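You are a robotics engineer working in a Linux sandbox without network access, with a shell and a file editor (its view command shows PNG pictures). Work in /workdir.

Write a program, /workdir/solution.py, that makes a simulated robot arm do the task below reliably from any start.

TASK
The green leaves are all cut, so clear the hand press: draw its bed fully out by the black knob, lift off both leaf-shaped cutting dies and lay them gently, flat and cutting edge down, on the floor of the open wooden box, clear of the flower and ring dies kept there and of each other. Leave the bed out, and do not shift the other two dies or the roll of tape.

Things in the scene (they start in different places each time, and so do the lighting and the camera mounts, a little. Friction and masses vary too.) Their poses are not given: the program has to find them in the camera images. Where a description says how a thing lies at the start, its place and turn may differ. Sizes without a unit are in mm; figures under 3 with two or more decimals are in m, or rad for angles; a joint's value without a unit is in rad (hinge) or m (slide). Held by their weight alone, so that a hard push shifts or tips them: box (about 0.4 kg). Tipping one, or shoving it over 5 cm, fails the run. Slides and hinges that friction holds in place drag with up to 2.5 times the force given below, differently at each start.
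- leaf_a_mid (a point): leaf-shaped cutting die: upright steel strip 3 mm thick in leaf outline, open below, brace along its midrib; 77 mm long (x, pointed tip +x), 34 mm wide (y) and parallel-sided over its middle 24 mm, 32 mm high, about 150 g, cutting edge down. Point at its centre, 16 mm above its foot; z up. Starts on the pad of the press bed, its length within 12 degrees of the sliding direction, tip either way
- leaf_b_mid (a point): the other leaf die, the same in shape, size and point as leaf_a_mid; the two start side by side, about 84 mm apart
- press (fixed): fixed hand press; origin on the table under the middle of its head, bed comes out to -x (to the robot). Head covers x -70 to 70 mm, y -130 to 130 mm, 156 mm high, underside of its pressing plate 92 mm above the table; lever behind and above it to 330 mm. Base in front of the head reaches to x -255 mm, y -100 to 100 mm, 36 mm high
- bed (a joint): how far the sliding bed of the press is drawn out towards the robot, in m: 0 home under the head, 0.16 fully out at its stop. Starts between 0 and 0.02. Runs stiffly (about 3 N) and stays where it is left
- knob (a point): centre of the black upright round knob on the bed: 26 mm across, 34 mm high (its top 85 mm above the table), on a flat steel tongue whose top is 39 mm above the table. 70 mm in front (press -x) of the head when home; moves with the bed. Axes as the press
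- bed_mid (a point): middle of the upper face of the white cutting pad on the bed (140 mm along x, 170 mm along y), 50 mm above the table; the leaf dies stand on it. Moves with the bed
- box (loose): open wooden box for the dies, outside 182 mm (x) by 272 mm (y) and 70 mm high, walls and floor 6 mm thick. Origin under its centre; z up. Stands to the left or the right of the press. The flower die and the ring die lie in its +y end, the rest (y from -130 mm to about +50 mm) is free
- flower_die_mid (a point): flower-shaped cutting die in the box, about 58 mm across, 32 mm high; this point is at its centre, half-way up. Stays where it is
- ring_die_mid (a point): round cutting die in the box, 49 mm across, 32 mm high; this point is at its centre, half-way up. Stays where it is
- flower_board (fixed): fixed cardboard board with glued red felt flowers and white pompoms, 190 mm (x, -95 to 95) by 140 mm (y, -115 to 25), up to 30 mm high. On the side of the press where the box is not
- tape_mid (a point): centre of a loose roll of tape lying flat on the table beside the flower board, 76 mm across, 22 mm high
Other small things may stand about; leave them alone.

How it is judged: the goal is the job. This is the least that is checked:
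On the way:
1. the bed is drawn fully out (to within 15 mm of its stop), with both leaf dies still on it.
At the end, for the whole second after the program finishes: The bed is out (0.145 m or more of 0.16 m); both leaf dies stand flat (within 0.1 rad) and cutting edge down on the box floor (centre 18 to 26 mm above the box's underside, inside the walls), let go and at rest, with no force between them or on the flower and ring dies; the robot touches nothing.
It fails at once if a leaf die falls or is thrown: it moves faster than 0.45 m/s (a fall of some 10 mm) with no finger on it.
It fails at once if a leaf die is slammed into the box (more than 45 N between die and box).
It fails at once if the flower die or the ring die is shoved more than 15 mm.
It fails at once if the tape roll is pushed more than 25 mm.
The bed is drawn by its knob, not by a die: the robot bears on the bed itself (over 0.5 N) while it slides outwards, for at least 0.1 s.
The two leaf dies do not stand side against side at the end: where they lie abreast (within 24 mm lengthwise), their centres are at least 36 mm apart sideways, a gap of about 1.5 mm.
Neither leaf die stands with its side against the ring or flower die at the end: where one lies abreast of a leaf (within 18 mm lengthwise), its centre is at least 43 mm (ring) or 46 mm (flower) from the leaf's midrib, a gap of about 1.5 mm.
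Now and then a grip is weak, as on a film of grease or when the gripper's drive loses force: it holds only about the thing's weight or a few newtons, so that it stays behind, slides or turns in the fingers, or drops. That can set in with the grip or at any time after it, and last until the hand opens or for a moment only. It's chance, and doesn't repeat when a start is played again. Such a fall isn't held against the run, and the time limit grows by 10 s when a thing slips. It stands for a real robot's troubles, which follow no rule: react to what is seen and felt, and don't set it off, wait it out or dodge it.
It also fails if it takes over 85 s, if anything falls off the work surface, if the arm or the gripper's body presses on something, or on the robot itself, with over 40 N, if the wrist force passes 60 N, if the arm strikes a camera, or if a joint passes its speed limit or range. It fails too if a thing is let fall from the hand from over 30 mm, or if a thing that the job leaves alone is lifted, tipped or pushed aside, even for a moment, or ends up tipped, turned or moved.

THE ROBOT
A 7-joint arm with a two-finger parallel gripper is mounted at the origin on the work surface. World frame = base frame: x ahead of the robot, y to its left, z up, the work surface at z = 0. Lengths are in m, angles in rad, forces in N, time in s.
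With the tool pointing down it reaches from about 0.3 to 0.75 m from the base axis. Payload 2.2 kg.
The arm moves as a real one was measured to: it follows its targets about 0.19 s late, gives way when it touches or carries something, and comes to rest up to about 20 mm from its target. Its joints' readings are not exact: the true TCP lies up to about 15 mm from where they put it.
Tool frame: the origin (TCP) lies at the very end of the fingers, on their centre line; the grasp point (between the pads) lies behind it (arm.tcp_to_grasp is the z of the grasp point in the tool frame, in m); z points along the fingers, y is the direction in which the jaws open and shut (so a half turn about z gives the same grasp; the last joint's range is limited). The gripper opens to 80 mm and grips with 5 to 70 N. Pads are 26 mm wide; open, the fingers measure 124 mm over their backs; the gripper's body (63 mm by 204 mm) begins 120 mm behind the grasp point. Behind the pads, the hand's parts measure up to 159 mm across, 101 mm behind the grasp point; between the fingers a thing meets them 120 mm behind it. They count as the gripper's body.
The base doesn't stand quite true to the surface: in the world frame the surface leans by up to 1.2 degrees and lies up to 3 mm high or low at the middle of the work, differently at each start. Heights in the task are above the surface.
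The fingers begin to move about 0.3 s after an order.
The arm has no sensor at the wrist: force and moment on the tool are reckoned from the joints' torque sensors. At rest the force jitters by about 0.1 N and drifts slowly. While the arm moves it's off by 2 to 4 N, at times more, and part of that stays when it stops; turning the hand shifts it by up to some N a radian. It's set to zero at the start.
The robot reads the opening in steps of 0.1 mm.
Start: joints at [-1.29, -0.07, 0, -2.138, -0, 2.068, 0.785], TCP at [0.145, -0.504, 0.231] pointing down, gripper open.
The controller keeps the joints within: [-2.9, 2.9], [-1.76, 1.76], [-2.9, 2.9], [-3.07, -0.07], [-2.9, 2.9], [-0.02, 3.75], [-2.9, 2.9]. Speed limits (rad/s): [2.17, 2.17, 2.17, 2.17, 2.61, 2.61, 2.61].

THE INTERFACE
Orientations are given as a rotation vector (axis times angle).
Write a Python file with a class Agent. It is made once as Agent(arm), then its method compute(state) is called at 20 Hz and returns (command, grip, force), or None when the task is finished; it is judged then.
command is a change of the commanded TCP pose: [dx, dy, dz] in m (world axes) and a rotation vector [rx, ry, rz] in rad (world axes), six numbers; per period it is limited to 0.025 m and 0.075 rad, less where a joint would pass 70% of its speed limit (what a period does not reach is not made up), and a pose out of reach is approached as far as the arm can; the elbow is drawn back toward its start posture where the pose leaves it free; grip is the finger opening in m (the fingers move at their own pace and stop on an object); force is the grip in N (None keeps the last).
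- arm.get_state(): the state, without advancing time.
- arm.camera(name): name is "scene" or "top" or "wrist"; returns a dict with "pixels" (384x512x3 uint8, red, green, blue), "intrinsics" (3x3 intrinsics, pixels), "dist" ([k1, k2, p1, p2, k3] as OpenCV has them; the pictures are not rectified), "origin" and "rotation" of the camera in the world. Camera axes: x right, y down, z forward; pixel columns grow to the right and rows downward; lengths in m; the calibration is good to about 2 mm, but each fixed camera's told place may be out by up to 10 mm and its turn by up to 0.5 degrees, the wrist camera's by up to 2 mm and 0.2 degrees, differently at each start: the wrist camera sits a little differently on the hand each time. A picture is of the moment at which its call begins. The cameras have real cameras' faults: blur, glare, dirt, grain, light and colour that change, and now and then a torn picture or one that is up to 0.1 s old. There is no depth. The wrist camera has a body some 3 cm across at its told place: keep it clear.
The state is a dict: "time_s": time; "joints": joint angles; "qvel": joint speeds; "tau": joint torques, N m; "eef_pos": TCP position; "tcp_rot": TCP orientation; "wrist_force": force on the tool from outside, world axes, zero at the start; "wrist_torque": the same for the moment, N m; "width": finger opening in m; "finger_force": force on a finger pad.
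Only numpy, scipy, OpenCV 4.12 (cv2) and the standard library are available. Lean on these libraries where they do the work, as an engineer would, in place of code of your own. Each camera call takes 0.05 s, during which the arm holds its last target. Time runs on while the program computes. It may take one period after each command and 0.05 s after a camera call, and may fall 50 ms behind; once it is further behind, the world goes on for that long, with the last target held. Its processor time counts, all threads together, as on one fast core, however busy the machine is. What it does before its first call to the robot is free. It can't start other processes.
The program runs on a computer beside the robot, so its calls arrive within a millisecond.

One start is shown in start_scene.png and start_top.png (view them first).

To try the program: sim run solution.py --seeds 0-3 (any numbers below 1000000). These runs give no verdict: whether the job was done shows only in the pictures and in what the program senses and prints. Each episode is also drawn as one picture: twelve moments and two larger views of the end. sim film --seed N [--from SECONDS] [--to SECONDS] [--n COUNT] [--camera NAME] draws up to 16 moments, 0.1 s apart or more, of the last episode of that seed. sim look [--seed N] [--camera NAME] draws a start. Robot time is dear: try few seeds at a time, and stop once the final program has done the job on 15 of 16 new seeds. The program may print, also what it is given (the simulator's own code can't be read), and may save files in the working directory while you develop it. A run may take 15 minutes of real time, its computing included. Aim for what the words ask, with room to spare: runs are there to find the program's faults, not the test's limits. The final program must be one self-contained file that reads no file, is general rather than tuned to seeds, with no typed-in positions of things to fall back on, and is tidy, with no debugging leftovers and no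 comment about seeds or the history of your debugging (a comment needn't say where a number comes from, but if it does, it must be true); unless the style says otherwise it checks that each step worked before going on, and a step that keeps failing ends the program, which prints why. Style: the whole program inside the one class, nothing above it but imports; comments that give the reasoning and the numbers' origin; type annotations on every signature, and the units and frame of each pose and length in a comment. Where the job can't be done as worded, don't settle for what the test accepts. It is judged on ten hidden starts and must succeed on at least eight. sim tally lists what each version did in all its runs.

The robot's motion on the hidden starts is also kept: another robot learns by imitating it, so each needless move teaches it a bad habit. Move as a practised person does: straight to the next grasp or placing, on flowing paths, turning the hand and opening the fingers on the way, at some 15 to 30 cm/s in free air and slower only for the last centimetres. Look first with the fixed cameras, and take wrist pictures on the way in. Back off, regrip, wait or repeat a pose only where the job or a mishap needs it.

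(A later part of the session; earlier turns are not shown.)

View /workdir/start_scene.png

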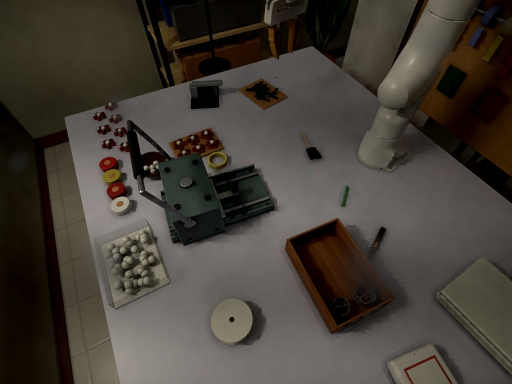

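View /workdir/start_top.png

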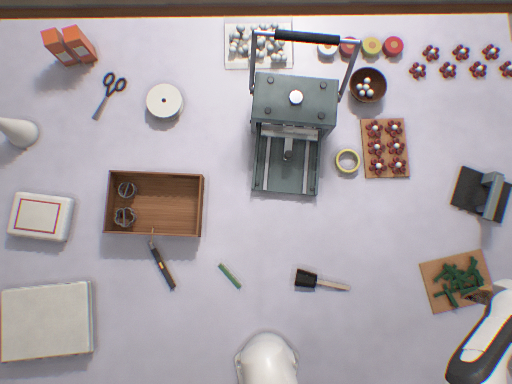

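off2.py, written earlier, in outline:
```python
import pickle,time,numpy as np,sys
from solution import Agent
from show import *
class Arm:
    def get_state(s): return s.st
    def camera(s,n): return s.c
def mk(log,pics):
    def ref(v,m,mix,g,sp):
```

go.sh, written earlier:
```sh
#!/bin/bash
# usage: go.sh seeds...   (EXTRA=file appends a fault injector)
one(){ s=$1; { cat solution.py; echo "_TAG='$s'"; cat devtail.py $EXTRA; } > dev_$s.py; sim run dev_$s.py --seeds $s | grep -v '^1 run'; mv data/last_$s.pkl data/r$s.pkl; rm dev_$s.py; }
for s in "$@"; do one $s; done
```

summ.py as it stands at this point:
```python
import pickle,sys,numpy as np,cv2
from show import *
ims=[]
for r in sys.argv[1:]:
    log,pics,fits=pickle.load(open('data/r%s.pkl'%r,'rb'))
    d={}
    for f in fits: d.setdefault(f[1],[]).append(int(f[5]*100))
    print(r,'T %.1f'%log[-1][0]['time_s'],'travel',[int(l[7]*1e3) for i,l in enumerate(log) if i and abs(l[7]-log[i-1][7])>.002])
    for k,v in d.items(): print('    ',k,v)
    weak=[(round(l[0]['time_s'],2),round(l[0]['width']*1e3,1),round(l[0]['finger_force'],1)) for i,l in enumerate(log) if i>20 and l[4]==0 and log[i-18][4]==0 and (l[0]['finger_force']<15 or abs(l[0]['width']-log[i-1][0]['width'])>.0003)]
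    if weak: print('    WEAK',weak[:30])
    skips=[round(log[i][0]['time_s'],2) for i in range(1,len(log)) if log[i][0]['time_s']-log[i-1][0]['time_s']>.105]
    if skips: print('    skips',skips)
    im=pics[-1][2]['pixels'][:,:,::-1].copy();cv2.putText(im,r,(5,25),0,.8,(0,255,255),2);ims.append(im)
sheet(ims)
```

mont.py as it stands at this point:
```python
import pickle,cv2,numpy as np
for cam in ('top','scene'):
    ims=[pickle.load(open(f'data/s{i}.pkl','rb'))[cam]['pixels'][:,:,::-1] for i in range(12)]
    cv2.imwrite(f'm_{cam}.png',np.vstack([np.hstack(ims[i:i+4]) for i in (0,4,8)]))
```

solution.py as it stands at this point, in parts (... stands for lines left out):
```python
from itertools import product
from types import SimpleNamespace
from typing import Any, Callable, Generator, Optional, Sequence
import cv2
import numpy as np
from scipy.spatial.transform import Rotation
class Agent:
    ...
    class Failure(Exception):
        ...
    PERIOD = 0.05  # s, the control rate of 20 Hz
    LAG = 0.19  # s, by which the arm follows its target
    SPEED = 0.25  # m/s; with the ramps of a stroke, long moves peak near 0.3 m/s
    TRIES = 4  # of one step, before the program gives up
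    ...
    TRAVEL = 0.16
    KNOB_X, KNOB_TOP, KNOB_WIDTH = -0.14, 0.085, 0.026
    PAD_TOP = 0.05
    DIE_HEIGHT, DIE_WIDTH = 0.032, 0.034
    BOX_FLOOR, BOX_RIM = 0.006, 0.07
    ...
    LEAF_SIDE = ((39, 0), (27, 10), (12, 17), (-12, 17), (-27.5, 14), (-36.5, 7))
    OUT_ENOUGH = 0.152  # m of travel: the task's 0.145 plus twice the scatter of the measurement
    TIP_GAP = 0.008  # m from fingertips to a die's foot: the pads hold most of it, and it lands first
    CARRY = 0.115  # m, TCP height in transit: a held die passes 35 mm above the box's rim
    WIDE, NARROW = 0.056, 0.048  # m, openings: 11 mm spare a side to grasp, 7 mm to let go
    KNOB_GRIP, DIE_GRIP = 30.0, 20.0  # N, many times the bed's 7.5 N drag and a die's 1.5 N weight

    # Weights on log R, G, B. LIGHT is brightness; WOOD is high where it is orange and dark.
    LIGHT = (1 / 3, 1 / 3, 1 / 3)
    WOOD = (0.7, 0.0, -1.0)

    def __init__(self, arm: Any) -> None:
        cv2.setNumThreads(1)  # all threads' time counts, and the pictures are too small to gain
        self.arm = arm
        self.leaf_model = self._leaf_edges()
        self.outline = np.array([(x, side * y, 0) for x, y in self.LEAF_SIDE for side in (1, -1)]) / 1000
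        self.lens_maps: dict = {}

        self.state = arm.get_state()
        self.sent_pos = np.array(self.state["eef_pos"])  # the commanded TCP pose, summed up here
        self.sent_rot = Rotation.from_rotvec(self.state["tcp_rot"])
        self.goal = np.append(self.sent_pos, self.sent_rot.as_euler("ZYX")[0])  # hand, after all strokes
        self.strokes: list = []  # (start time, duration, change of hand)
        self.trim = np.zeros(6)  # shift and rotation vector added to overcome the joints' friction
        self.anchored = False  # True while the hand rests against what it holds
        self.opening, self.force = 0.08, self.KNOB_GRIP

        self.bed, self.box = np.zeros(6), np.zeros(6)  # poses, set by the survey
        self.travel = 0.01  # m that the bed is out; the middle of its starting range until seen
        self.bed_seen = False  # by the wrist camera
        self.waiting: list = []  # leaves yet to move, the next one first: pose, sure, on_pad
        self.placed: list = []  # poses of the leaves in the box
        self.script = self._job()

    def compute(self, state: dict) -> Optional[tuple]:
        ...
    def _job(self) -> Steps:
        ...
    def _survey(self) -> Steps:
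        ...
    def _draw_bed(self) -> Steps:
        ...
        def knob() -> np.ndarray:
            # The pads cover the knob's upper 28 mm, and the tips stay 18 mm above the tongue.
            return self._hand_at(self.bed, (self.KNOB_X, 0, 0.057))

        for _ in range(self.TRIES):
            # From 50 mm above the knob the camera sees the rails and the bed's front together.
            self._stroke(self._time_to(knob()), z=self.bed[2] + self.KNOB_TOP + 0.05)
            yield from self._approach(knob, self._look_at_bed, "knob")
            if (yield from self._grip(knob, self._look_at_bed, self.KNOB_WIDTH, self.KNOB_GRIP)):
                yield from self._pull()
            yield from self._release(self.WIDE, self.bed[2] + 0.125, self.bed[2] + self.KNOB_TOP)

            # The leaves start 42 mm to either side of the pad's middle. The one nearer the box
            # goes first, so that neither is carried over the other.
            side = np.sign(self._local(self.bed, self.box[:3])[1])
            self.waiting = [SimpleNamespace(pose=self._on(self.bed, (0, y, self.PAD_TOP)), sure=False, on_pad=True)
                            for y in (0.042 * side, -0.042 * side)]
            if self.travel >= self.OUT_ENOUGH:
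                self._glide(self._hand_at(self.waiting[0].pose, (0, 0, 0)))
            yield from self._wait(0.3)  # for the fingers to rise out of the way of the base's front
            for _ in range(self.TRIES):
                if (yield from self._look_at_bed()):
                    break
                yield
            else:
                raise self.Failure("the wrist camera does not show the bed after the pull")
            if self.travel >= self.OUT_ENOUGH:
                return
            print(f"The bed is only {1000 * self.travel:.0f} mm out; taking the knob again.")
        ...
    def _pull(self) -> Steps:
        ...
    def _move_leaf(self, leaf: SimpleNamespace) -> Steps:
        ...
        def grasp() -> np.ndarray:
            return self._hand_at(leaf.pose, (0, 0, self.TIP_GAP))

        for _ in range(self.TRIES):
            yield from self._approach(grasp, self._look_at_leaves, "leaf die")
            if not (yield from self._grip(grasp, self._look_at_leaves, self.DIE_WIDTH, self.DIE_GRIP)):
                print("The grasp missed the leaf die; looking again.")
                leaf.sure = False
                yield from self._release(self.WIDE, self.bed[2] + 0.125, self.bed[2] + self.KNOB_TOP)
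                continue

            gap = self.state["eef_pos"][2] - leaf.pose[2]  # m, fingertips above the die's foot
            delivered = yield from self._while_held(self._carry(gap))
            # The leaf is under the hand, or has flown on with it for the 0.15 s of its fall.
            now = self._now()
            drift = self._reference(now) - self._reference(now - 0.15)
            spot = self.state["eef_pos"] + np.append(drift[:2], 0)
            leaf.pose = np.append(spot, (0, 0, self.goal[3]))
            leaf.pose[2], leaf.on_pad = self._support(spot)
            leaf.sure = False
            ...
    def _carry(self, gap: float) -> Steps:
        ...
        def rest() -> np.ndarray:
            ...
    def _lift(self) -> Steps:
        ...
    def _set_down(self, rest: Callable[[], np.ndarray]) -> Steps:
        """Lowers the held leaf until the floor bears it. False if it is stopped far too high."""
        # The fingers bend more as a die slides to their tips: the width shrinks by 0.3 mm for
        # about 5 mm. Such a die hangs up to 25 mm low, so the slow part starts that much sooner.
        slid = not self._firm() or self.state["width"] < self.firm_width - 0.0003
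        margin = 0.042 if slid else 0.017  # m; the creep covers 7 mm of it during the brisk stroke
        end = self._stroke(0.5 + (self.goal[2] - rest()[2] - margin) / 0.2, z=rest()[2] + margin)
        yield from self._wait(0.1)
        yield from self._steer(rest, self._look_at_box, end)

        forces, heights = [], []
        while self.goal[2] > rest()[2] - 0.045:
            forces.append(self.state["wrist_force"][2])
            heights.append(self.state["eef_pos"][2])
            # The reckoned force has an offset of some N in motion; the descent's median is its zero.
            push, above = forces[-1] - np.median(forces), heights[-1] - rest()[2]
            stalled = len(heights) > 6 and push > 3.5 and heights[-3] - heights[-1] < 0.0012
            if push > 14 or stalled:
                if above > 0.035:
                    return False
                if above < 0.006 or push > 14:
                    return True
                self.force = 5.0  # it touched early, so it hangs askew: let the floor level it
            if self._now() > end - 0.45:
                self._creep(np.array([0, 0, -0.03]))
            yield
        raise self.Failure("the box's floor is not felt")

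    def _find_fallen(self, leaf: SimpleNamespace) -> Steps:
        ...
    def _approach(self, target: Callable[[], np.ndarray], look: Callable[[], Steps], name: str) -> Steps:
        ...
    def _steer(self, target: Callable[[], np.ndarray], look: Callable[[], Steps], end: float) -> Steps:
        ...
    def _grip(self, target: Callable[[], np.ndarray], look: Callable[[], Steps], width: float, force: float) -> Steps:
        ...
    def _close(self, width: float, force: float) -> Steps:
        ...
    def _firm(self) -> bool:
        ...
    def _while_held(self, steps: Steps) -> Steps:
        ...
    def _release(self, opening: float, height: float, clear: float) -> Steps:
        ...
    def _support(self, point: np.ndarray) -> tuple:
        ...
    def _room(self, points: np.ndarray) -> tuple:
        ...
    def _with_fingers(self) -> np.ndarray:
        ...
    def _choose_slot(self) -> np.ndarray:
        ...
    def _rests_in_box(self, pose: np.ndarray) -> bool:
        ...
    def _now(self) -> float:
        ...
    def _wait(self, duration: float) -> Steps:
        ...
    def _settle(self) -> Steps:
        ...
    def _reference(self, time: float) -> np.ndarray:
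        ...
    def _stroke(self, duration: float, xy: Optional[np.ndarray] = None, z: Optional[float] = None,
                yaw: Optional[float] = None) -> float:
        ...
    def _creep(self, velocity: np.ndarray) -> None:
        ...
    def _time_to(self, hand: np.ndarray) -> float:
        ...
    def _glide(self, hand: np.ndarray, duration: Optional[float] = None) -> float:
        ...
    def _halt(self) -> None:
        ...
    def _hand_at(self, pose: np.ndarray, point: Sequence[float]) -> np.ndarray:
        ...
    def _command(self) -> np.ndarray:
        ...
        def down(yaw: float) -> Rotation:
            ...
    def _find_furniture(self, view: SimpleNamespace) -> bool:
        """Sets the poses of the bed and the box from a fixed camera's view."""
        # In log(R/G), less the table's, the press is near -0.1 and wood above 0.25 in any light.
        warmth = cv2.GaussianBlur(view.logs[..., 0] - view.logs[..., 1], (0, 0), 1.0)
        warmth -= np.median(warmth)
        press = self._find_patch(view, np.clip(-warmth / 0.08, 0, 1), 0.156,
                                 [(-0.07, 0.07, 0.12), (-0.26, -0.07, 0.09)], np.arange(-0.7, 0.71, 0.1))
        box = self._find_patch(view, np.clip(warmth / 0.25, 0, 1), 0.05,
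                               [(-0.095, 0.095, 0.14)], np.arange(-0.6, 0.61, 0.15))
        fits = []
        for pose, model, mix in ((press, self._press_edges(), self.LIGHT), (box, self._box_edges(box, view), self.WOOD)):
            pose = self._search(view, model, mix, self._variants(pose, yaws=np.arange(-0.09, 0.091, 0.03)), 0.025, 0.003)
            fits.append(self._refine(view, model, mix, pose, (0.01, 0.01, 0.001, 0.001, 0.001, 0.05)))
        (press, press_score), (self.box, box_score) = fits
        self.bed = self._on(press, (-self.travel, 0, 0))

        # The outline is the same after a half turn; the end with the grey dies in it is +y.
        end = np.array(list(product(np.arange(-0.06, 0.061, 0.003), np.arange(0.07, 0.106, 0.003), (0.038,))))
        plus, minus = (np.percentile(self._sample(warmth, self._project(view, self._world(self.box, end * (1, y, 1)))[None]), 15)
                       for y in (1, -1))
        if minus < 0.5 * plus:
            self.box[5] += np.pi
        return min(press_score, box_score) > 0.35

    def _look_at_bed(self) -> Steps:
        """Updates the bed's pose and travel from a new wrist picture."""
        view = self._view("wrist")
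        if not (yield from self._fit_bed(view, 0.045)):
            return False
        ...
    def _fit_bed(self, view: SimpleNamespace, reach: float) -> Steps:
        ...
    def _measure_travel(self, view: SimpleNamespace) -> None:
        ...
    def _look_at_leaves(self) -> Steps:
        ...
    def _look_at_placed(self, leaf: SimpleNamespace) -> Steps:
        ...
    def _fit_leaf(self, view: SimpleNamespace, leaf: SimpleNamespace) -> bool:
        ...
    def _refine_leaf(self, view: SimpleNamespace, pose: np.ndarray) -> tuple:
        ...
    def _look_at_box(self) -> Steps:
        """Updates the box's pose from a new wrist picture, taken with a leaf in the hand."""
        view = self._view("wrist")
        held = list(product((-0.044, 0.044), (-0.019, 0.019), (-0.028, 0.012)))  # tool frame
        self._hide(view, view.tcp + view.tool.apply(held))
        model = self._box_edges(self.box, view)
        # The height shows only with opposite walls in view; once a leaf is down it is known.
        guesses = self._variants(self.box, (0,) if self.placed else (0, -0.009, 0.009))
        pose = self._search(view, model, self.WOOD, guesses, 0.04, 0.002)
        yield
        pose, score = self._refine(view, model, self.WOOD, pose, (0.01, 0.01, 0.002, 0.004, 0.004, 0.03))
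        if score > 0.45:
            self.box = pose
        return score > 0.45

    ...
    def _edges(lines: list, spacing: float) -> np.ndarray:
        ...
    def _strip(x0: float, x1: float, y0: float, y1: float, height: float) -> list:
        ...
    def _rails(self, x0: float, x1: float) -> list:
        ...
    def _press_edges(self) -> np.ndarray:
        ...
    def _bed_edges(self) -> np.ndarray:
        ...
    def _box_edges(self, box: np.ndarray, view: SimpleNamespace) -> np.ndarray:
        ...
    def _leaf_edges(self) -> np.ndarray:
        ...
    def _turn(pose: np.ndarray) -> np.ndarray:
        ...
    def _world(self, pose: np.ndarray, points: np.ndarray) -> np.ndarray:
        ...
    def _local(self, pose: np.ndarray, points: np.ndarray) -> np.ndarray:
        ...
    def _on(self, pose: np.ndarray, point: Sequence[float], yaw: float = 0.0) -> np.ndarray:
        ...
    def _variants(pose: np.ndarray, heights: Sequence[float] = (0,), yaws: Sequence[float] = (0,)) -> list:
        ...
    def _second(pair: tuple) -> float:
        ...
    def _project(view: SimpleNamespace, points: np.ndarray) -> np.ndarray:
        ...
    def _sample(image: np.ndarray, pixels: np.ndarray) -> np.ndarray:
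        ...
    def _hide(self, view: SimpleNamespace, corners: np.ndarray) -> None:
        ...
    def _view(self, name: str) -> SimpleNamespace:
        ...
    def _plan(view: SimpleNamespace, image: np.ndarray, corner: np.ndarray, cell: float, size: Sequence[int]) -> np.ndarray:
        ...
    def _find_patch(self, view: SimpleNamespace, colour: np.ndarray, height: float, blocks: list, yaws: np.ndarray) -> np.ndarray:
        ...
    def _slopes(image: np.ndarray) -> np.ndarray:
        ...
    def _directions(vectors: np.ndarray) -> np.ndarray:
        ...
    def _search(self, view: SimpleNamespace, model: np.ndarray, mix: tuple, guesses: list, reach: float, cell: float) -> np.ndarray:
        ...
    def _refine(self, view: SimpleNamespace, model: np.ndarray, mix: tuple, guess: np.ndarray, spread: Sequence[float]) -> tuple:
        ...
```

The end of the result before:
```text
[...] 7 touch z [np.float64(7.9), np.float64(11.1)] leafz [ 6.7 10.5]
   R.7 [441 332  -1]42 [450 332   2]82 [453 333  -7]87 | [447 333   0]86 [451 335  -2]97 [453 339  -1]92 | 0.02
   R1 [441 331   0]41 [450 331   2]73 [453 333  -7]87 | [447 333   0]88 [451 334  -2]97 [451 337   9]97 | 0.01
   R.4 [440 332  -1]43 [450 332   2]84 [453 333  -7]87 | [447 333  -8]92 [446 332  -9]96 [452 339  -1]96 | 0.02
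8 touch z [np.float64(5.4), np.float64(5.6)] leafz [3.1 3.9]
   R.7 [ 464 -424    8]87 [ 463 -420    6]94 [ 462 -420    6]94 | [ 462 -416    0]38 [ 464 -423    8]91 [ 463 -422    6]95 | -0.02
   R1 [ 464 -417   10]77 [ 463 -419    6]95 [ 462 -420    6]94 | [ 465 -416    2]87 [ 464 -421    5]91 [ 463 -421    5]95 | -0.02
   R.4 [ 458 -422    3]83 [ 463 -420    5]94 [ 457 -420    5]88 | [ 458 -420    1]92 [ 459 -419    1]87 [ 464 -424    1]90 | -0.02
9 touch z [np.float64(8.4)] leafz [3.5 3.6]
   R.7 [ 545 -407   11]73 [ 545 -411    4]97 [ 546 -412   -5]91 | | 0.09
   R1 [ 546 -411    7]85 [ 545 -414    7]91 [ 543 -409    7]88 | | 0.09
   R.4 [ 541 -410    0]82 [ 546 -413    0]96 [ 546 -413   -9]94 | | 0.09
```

```bash
cd /workdir; python3 - <<'E'
s=open('solution.py').read()
def rep(a,b):
    global s
    assert a in s,a
    s=s.replace(a,b)
rep("WOOD = (0.7, 0.0, -1.0)","WOOD = (0.85, 0.0, -1.0)")
rep("""        # The height shows only with opposite walls in view; once a leaf is down it is known.
        guesses = self._variants(self.box, (0,) if self.placed else (0, -0.009, 0.009))
        pose = self._search(view, model, self.WOOD, guesses, 0.04, 0.002)
        yield
        pose, score = self._refine(view, model, self.WOOD, pose, (0.01, 0.01, 0.002, 0.004, 0.004, 0.03))
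""","""        pose = self._search(view, model, self.WOOD, [self.box], 0.04, 0.002)
        yield
        # The height shows only with both end walls in view; once a leaf is down it is known by touch.
        visible = self._sample(view.mask, self._project(view, self._world(pose, model[:, :3]))[None])[0]
        ends = min(visible[model[:, 1] > 0.135].sum(), visible[model[:, 1] < -0.135].sum())
        rise = 0.01 if ends >= 8 and not self.placed else 1e-4
        if rise > 0.001:
            pose = self._search(view, model, self.WOOD, self._variants(pose, (0, -0.006, 0.006, -0.012, 0.012)), 0.012, 0.002)
        pose, score = self._refine(view, model, self.WOOD, pose, (0.01, 0.01, rise, 0.004, 0.004, 0.03))
""")
rep("""            if self.travel >= self.OUT_ENOUGH:
                return
""","""            if self.travel >= self.OUT_ENOUGH:
                self.box[2] = self.bed[2]  # the table is at much the same height there
                return
""")
rep("""            leaf.pose[2], leaf.on_pad = self._support(spot)
""","""            if delivered and not self.askew:
                self.box[2] = spot[2] - gap - self.BOX_FLOOR  # touch is surer than sight
            leaf.pose[2], leaf.on_pad = self._support(spot)
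""")
rep("""        slid = not self._firm() or self.state["width"] < self.firm_width - 0.0003
        margin = 0.042 if slid else 0.017 ""","""        self.askew = not self._firm() or self.state["width"] < self.firm_width - 0.0003
        margin = 0.042 if self.askew else 0.018 """)
rep("""        self.opening, self.force = 0.08, self.KNOB_GRIP
""","""        self.opening, self.force = 0.08, self.KNOB_GRIP
        self.firm_width = 0.0  # m, the opening when the held leaf was lifted
        self.askew = False  # True if that leaf has since moved in the fingers
""")
open('solution.py','w').write(s)
E
cat > off3.py <<'E'
from off2 import *
ims=[]
for r in (0,1,2,6,7,8):
    log,pics,fits=pickle.load(open('data/r%s.pkl'%r,'rb'))
    ks=[f[0] for f in fits if 'box' in f[1] and pics[f[0]][1]['time_s']>16]
    a,arm=mk(log,pics);a.box[2]=[f for f in fits if 'bed' in f[1]][-1][4][2];out=[]
    for k in ks:
        a.k=k;arm.st=pics[k][1];arm.c=pics[k][2];run(a._look_at_box());out.append('%s%d'%((a.box[:3]*1e3).round().astype(int),a.fits[-1][5]*100))
    print(r,*out)
    if r in(1,7): ims+=[overlay(pics,a.fits,k,sc=2)[:560] for k in ks[-2:]]
sheet(ims,2)
# scene camera fallback and die-end margins
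for i in range(12):
    d=pickle.load(open(f'data/s{i}.pkl','rb'));arm=Arm();arm.st=pics[0][1];o=[]
    for n in('top','scene'):
        arm.c=d[n];a=Agent(arm);ok=a._find_furniture(a._view(n));o+=[ok,a.bed[[0,1,5]]*1e3,a.box[[0,1,5]]*1e3]
        if n=='top':
            v=a._view(n);w=cv2.GaussianBlur(v.logs[...,0]-v.logs[...,1],(0,0),1.);w-=np.median(w)
            from itertools import product
            end = np.array(list(product(np.arange(-0.06, 0.061, 0.003), np.arange(0.07, 0.106, 0.003), (0.038,))))
            o.append([round(float(np.percentile(a._sample(w,a._project(v,a._world(a.box,end*(1,y,1)))[None]),15)),2) for y in(1,-1)])
    print(i,*o)
E
python3 off3.py
```

View /workdir/w.png

```text
0 [ 436 -394    7]86 [ 437 -385    3]75 [ 435 -392    3]97
1 [478 383   3]91 [475 382   3]97 [475 383   6]98
2 [ 440 -416    1]90 [ 439 -418   -2]96 [ 439 -417   -3]98
6 [ 443 -385    8]91 [ 443 -385    8]94 [ 442 -385    8]97
7 [447 333  10]71 [450 338  10]88 [451 337   9]98
8 [ 465 -416    4]85 [ 464 -421    5]90 [ 463 -421    5]95
0 True [ 635.5  -71.1 -338.7] [ 438.3 -379.8 -101. ] [0.14, 0.28] False [ 664.3   34.3 -331.1] [ 425.4 -382.5 -104.4]
1 True [647.6 127.2 175. ] [458.6 393.6 -17.6] [0.1, 0.26] True [675.3 158.2 211.3] [470.9 382.7  -9.6]
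2 True [ 656.7 -110.6 -364.9] [ 446.2 -401.5   39.4] [0.09, 0.25] True [ 685.7   14.7 -358. ] [ 442.7 -383.7   43.3]
3 True [662.8  63.4 102.7] [447.9 362.6 133.9] [0.14, 0.22] False [ 694.8   74.9 -315.1] [449.6 373.7 140.9]
4 True [705.6 -28.  -40.5] [ 438.7 -281.3  -40.8] [0.16, 0.28] True [737.2  75.2 -92.1] [ 442.9 -218.3  -24. ]
5 True [704.6 141.9  60. ] [ 468.2 -279.    97.1] [0.1, 0.21] False [ 713.3  107.1 -246.6] [ 480.3 -210.8   10. ]
6 True [669.1  66.1 -28.5] [ 438.8 -378.8   91. ] [0.11, 0.25] False [710.  122.1 -10.9] [ 447.4 -375.5   99. ]
7 True [ 703.   -19.2 -259.2] [440.8 331.3  19.7] [0.13, 0.23] True [ 707.6   18.7 -254.8] [349.7 339.5 -13.8]
8 True [ 710.6  -63.  -120.4] [ 462.  -416.1  -23.7] [0.12, 0.26] True [ 746.4   49.7 -149.7] [ 468.4 -420.8  -19.9]
9 True [684.5  35.5  43.2] [ 549.5 -392.1   95.4] [0.09, 0.22] True [702.7 138.7 -59.2] [ 538.5 -391.1   82.3]
10 True [706.3 -20.3 -93.2] [ 501.2 -361.   125.9] [0.14, 0.29] False [734.6  51.9 -38.8] [ 505.9 -358.3  138.4]
11 True [587.3  95.7  41.2] [433.5 384.6  87.7] [0.04, 0.15] False [629.9 150.2 -75.1] [ 551.5 -264.6   72.2]
```

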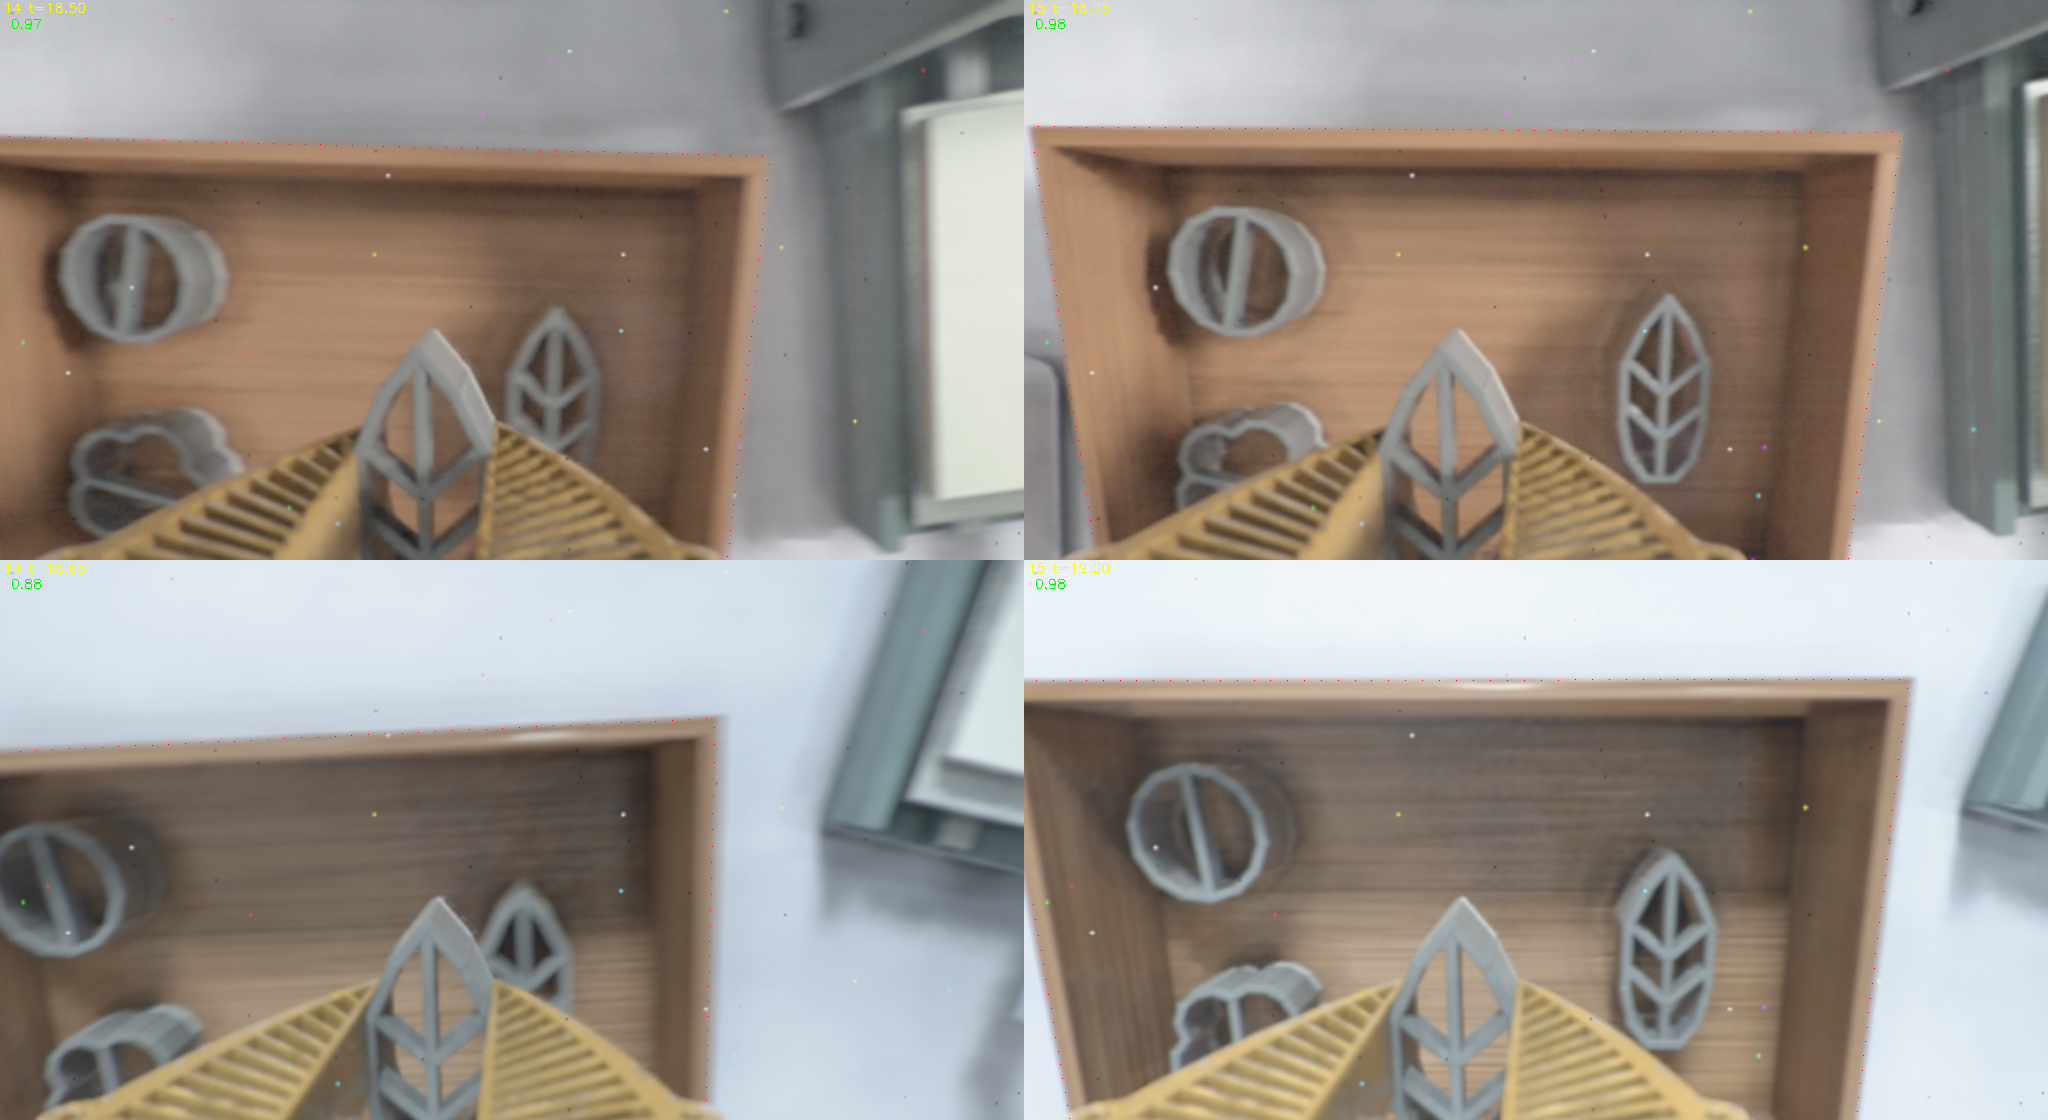

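```bash
cd /workdir; python3 - <<'E'
s=open('solution.py').read()
def rep(a,b):
    global s
    assert a in s,a
    s=s.replace(a,b)
rep("""        # The outline is the same after a half turn; the end with the grey dies in it is +y.
        end = np.array(list(product(np.arange(-0.06, 0.061, 0.003), np.arange(0.07, 0.106, 0.003), (0.038,))))
        plus, minus = (np.percentile(self._sample(warmth, self._project(view, self._world(self.box, end * (1, y, 1)))[None]), 15)
                       for y in (1, -1))
        if minus < 0.5 * plus:
            self.box[5] += np.pi
        return min(press_score, box_score) > 0.35
""","""        # The outline is the same after a half turn. The +y end is the one mottled by grey dies.
        end = np.array(list(product(np.arange(-0.06, 0.061, 0.003), np.arange(0.07, 0.106, 0.003), (0.038,))))
        ends = self._sample(warmth, self._project(view, self._world(self.box, np.stack([end, end * (1, -1, 1)]))))
        mottle = ends.std(1) / ends.mean(1)
        if mottle[1] > 1.5 * mottle[0]:
            self.box[5] += np.pi
        return min(press_score, box_score) > 0.45
""")
rep("""        yield from self._steer(rest, self._look_at_box, end)

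""","""        if (yield from self._steer(rest, self._look_at_box, 0.0)):
            self._stroke(0.5, z=rest()[2] + margin)

""")
open('solution.py','w').write(s)
E
python3 - <<'E'
from off2 import *
from itertools import product
log,pics,fits=pickle.load(open('data/r0.pkl','rb'))
for i in range(12):
    d=pickle.load(open(f'data/s{i}.pkl','rb'));arm=Arm();arm.st=pics[0][1];arm.c=d['top'];a=Agent(arm);v=a._view('top');a._find_furniture(v)
    w=cv2.GaussianBlur(v.logs[...,0]-v.logs[...,1],(0,0),1.);w-=np.median(w)
    end = np.array(list(product(np.arange(-0.06, 0.061, 0.003), np.arange(0.07, 0.106, 0.003), (0.038,))))
    e=a._sample(w,a._project(v,a._world(a.box,np.stack([end,end*(1,-1,1)]))));print(i,(e.std(1)/e.mean(1)*100),end=' ')
print(a._choose_slot()*1e3);a.placed=[a._on(a.box,(0,0,.006))];print(a._choose_slot()*1e3)
E
echo 10 11 12 13 | xargs -n1 -P4 ./go.sh; python3 summ.py 10 11 12 13
```

View /workdir/w.png

```text
0 [32.8  5.1] 1 [39.6  1.8] 2 [53.4 11.8] 3 [31.1  4.3] 4 [19.   3.9] 5 [28.6 10.8] 6 [39.  8.] 7 [32.   2.6] 8 [30.4  6.1] 9 [41.1 12.9] 10 [26.1  6.2] 11 [53.4 11.3] [0. 0. 0.]
[  0. -72.   0.]
seed 13: ran (24.35 s)
  peaks (forces smoothed over 0.04 s; joint_speed as a share of its limit): {'wrist_N': 15.28, 'joint_speed': 0.33}
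  printed:
    Done: the bed is out and both leaf dies stand in the box.
seed 13 drawn, picture: /workdir/pics/film_26_13.png
seed 12: ran (26.45 s)
  peaks (forces smoothed over 0.04 s; joint_speed as a share of its limit): {'wrist_N': 14.88, 'joint_speed': 0.31}
  printed:
    Done: the bed is out and both leaf dies stand in the box.
seed 12 drawn, picture: /workdir/pics/film_29_12.png
seed 11: ran (24.1 s)
  peaks (forces smoothed over 0.04 s; joint_speed as a share of its limit): {'wrist_N': 17.28, 'joint_speed': 0.32}
  printed:
    Done: the bed is out and both leaf dies stand in the box.
seed 11 drawn, picture: /workdir/pics/film_27_11.png
seed 10: ran (26.55 s)
  peaks (forces smoothed over 0.04 s; joint_speed as a share of its limit): {'wrist_N': 14.41, 'joint_speed': 0.31}
  printed:
    The grip went weak; putting the leaf die back to grip it again.
    Done: the bed is out and both leaf dies stand in the box.
seed 10 drawn, picture: /workdir/pics/film_28_10.png
10 T 25.1 travel [160]
     _find_furniture [83, 97]
     _fit_bed [87, 92, 96, 97, 92, 93, 93, 92, 93, 88, 90, 92]
     _refine_leaf [64, 72, 64, 74, 94, 58, 67, 68, 91]
     _look_at_box [90, 93, 98, 96, 98, 91]
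    WEAK [(18.05, 33.7, 3.6), (18.1, 33.7, 3.6), (18.15, 33.7, 3.6), (18.2, 33.7, 3.6), (18.25, 33.7, 3.6), (18.3, 33.7, 3.6), (18.35, 33.7, 3.6), (18.4, 33.7, 3.6), (18.9, 44.5, 0.0), (18.95, 46.7, 0.0), (19.0, 47.6, 0.0), (19.05, 47.8, 0.0), (19.1, 47.9, 0.0), (19.15, 48.0, 0.0), (19.2, 48.0, 0.0), (19.25, 45.8, 0.0), (19.3, 41.9, 0.0)]
11 T 22.6 travel [24, 160]
     _find_furniture [83, 96]
     _fit_bed [83, 94, 96, 95, 93, 93, 94, 98, 87, 58, 81, 80]
     _refine_leaf [63, 54, 66, 75, 56, 69, 66, 93]
     _look_at_box [71, 97, 98, 98, 43, 61, 89]
12 T 25.0 travel [16, 19, 160]
     _find_furniture [84, 92]
     _fit_bed [88, 91, 95, 97, 90, 89, 89, 91, 85, 90, 94, 97]
     _refine_leaf [85, 70, 81, 85, 79, 60, 78, 79, 93]
     _look_at_box [84, 95, 96, 97, 94, 98, 99]
13 T 22.9 travel [0, 155, 160]
     _find_furniture [77, 85]
     _fit_bed [89, 94, 96, 91, 92, 91, 89, 80, 93, 97, 97]
     _refine_leaf [76, 72, 64, 76, 91, 45, 73, 76, 92]
     _look_at_box [78, 95, 97, 98, 96, 93, 87]
```

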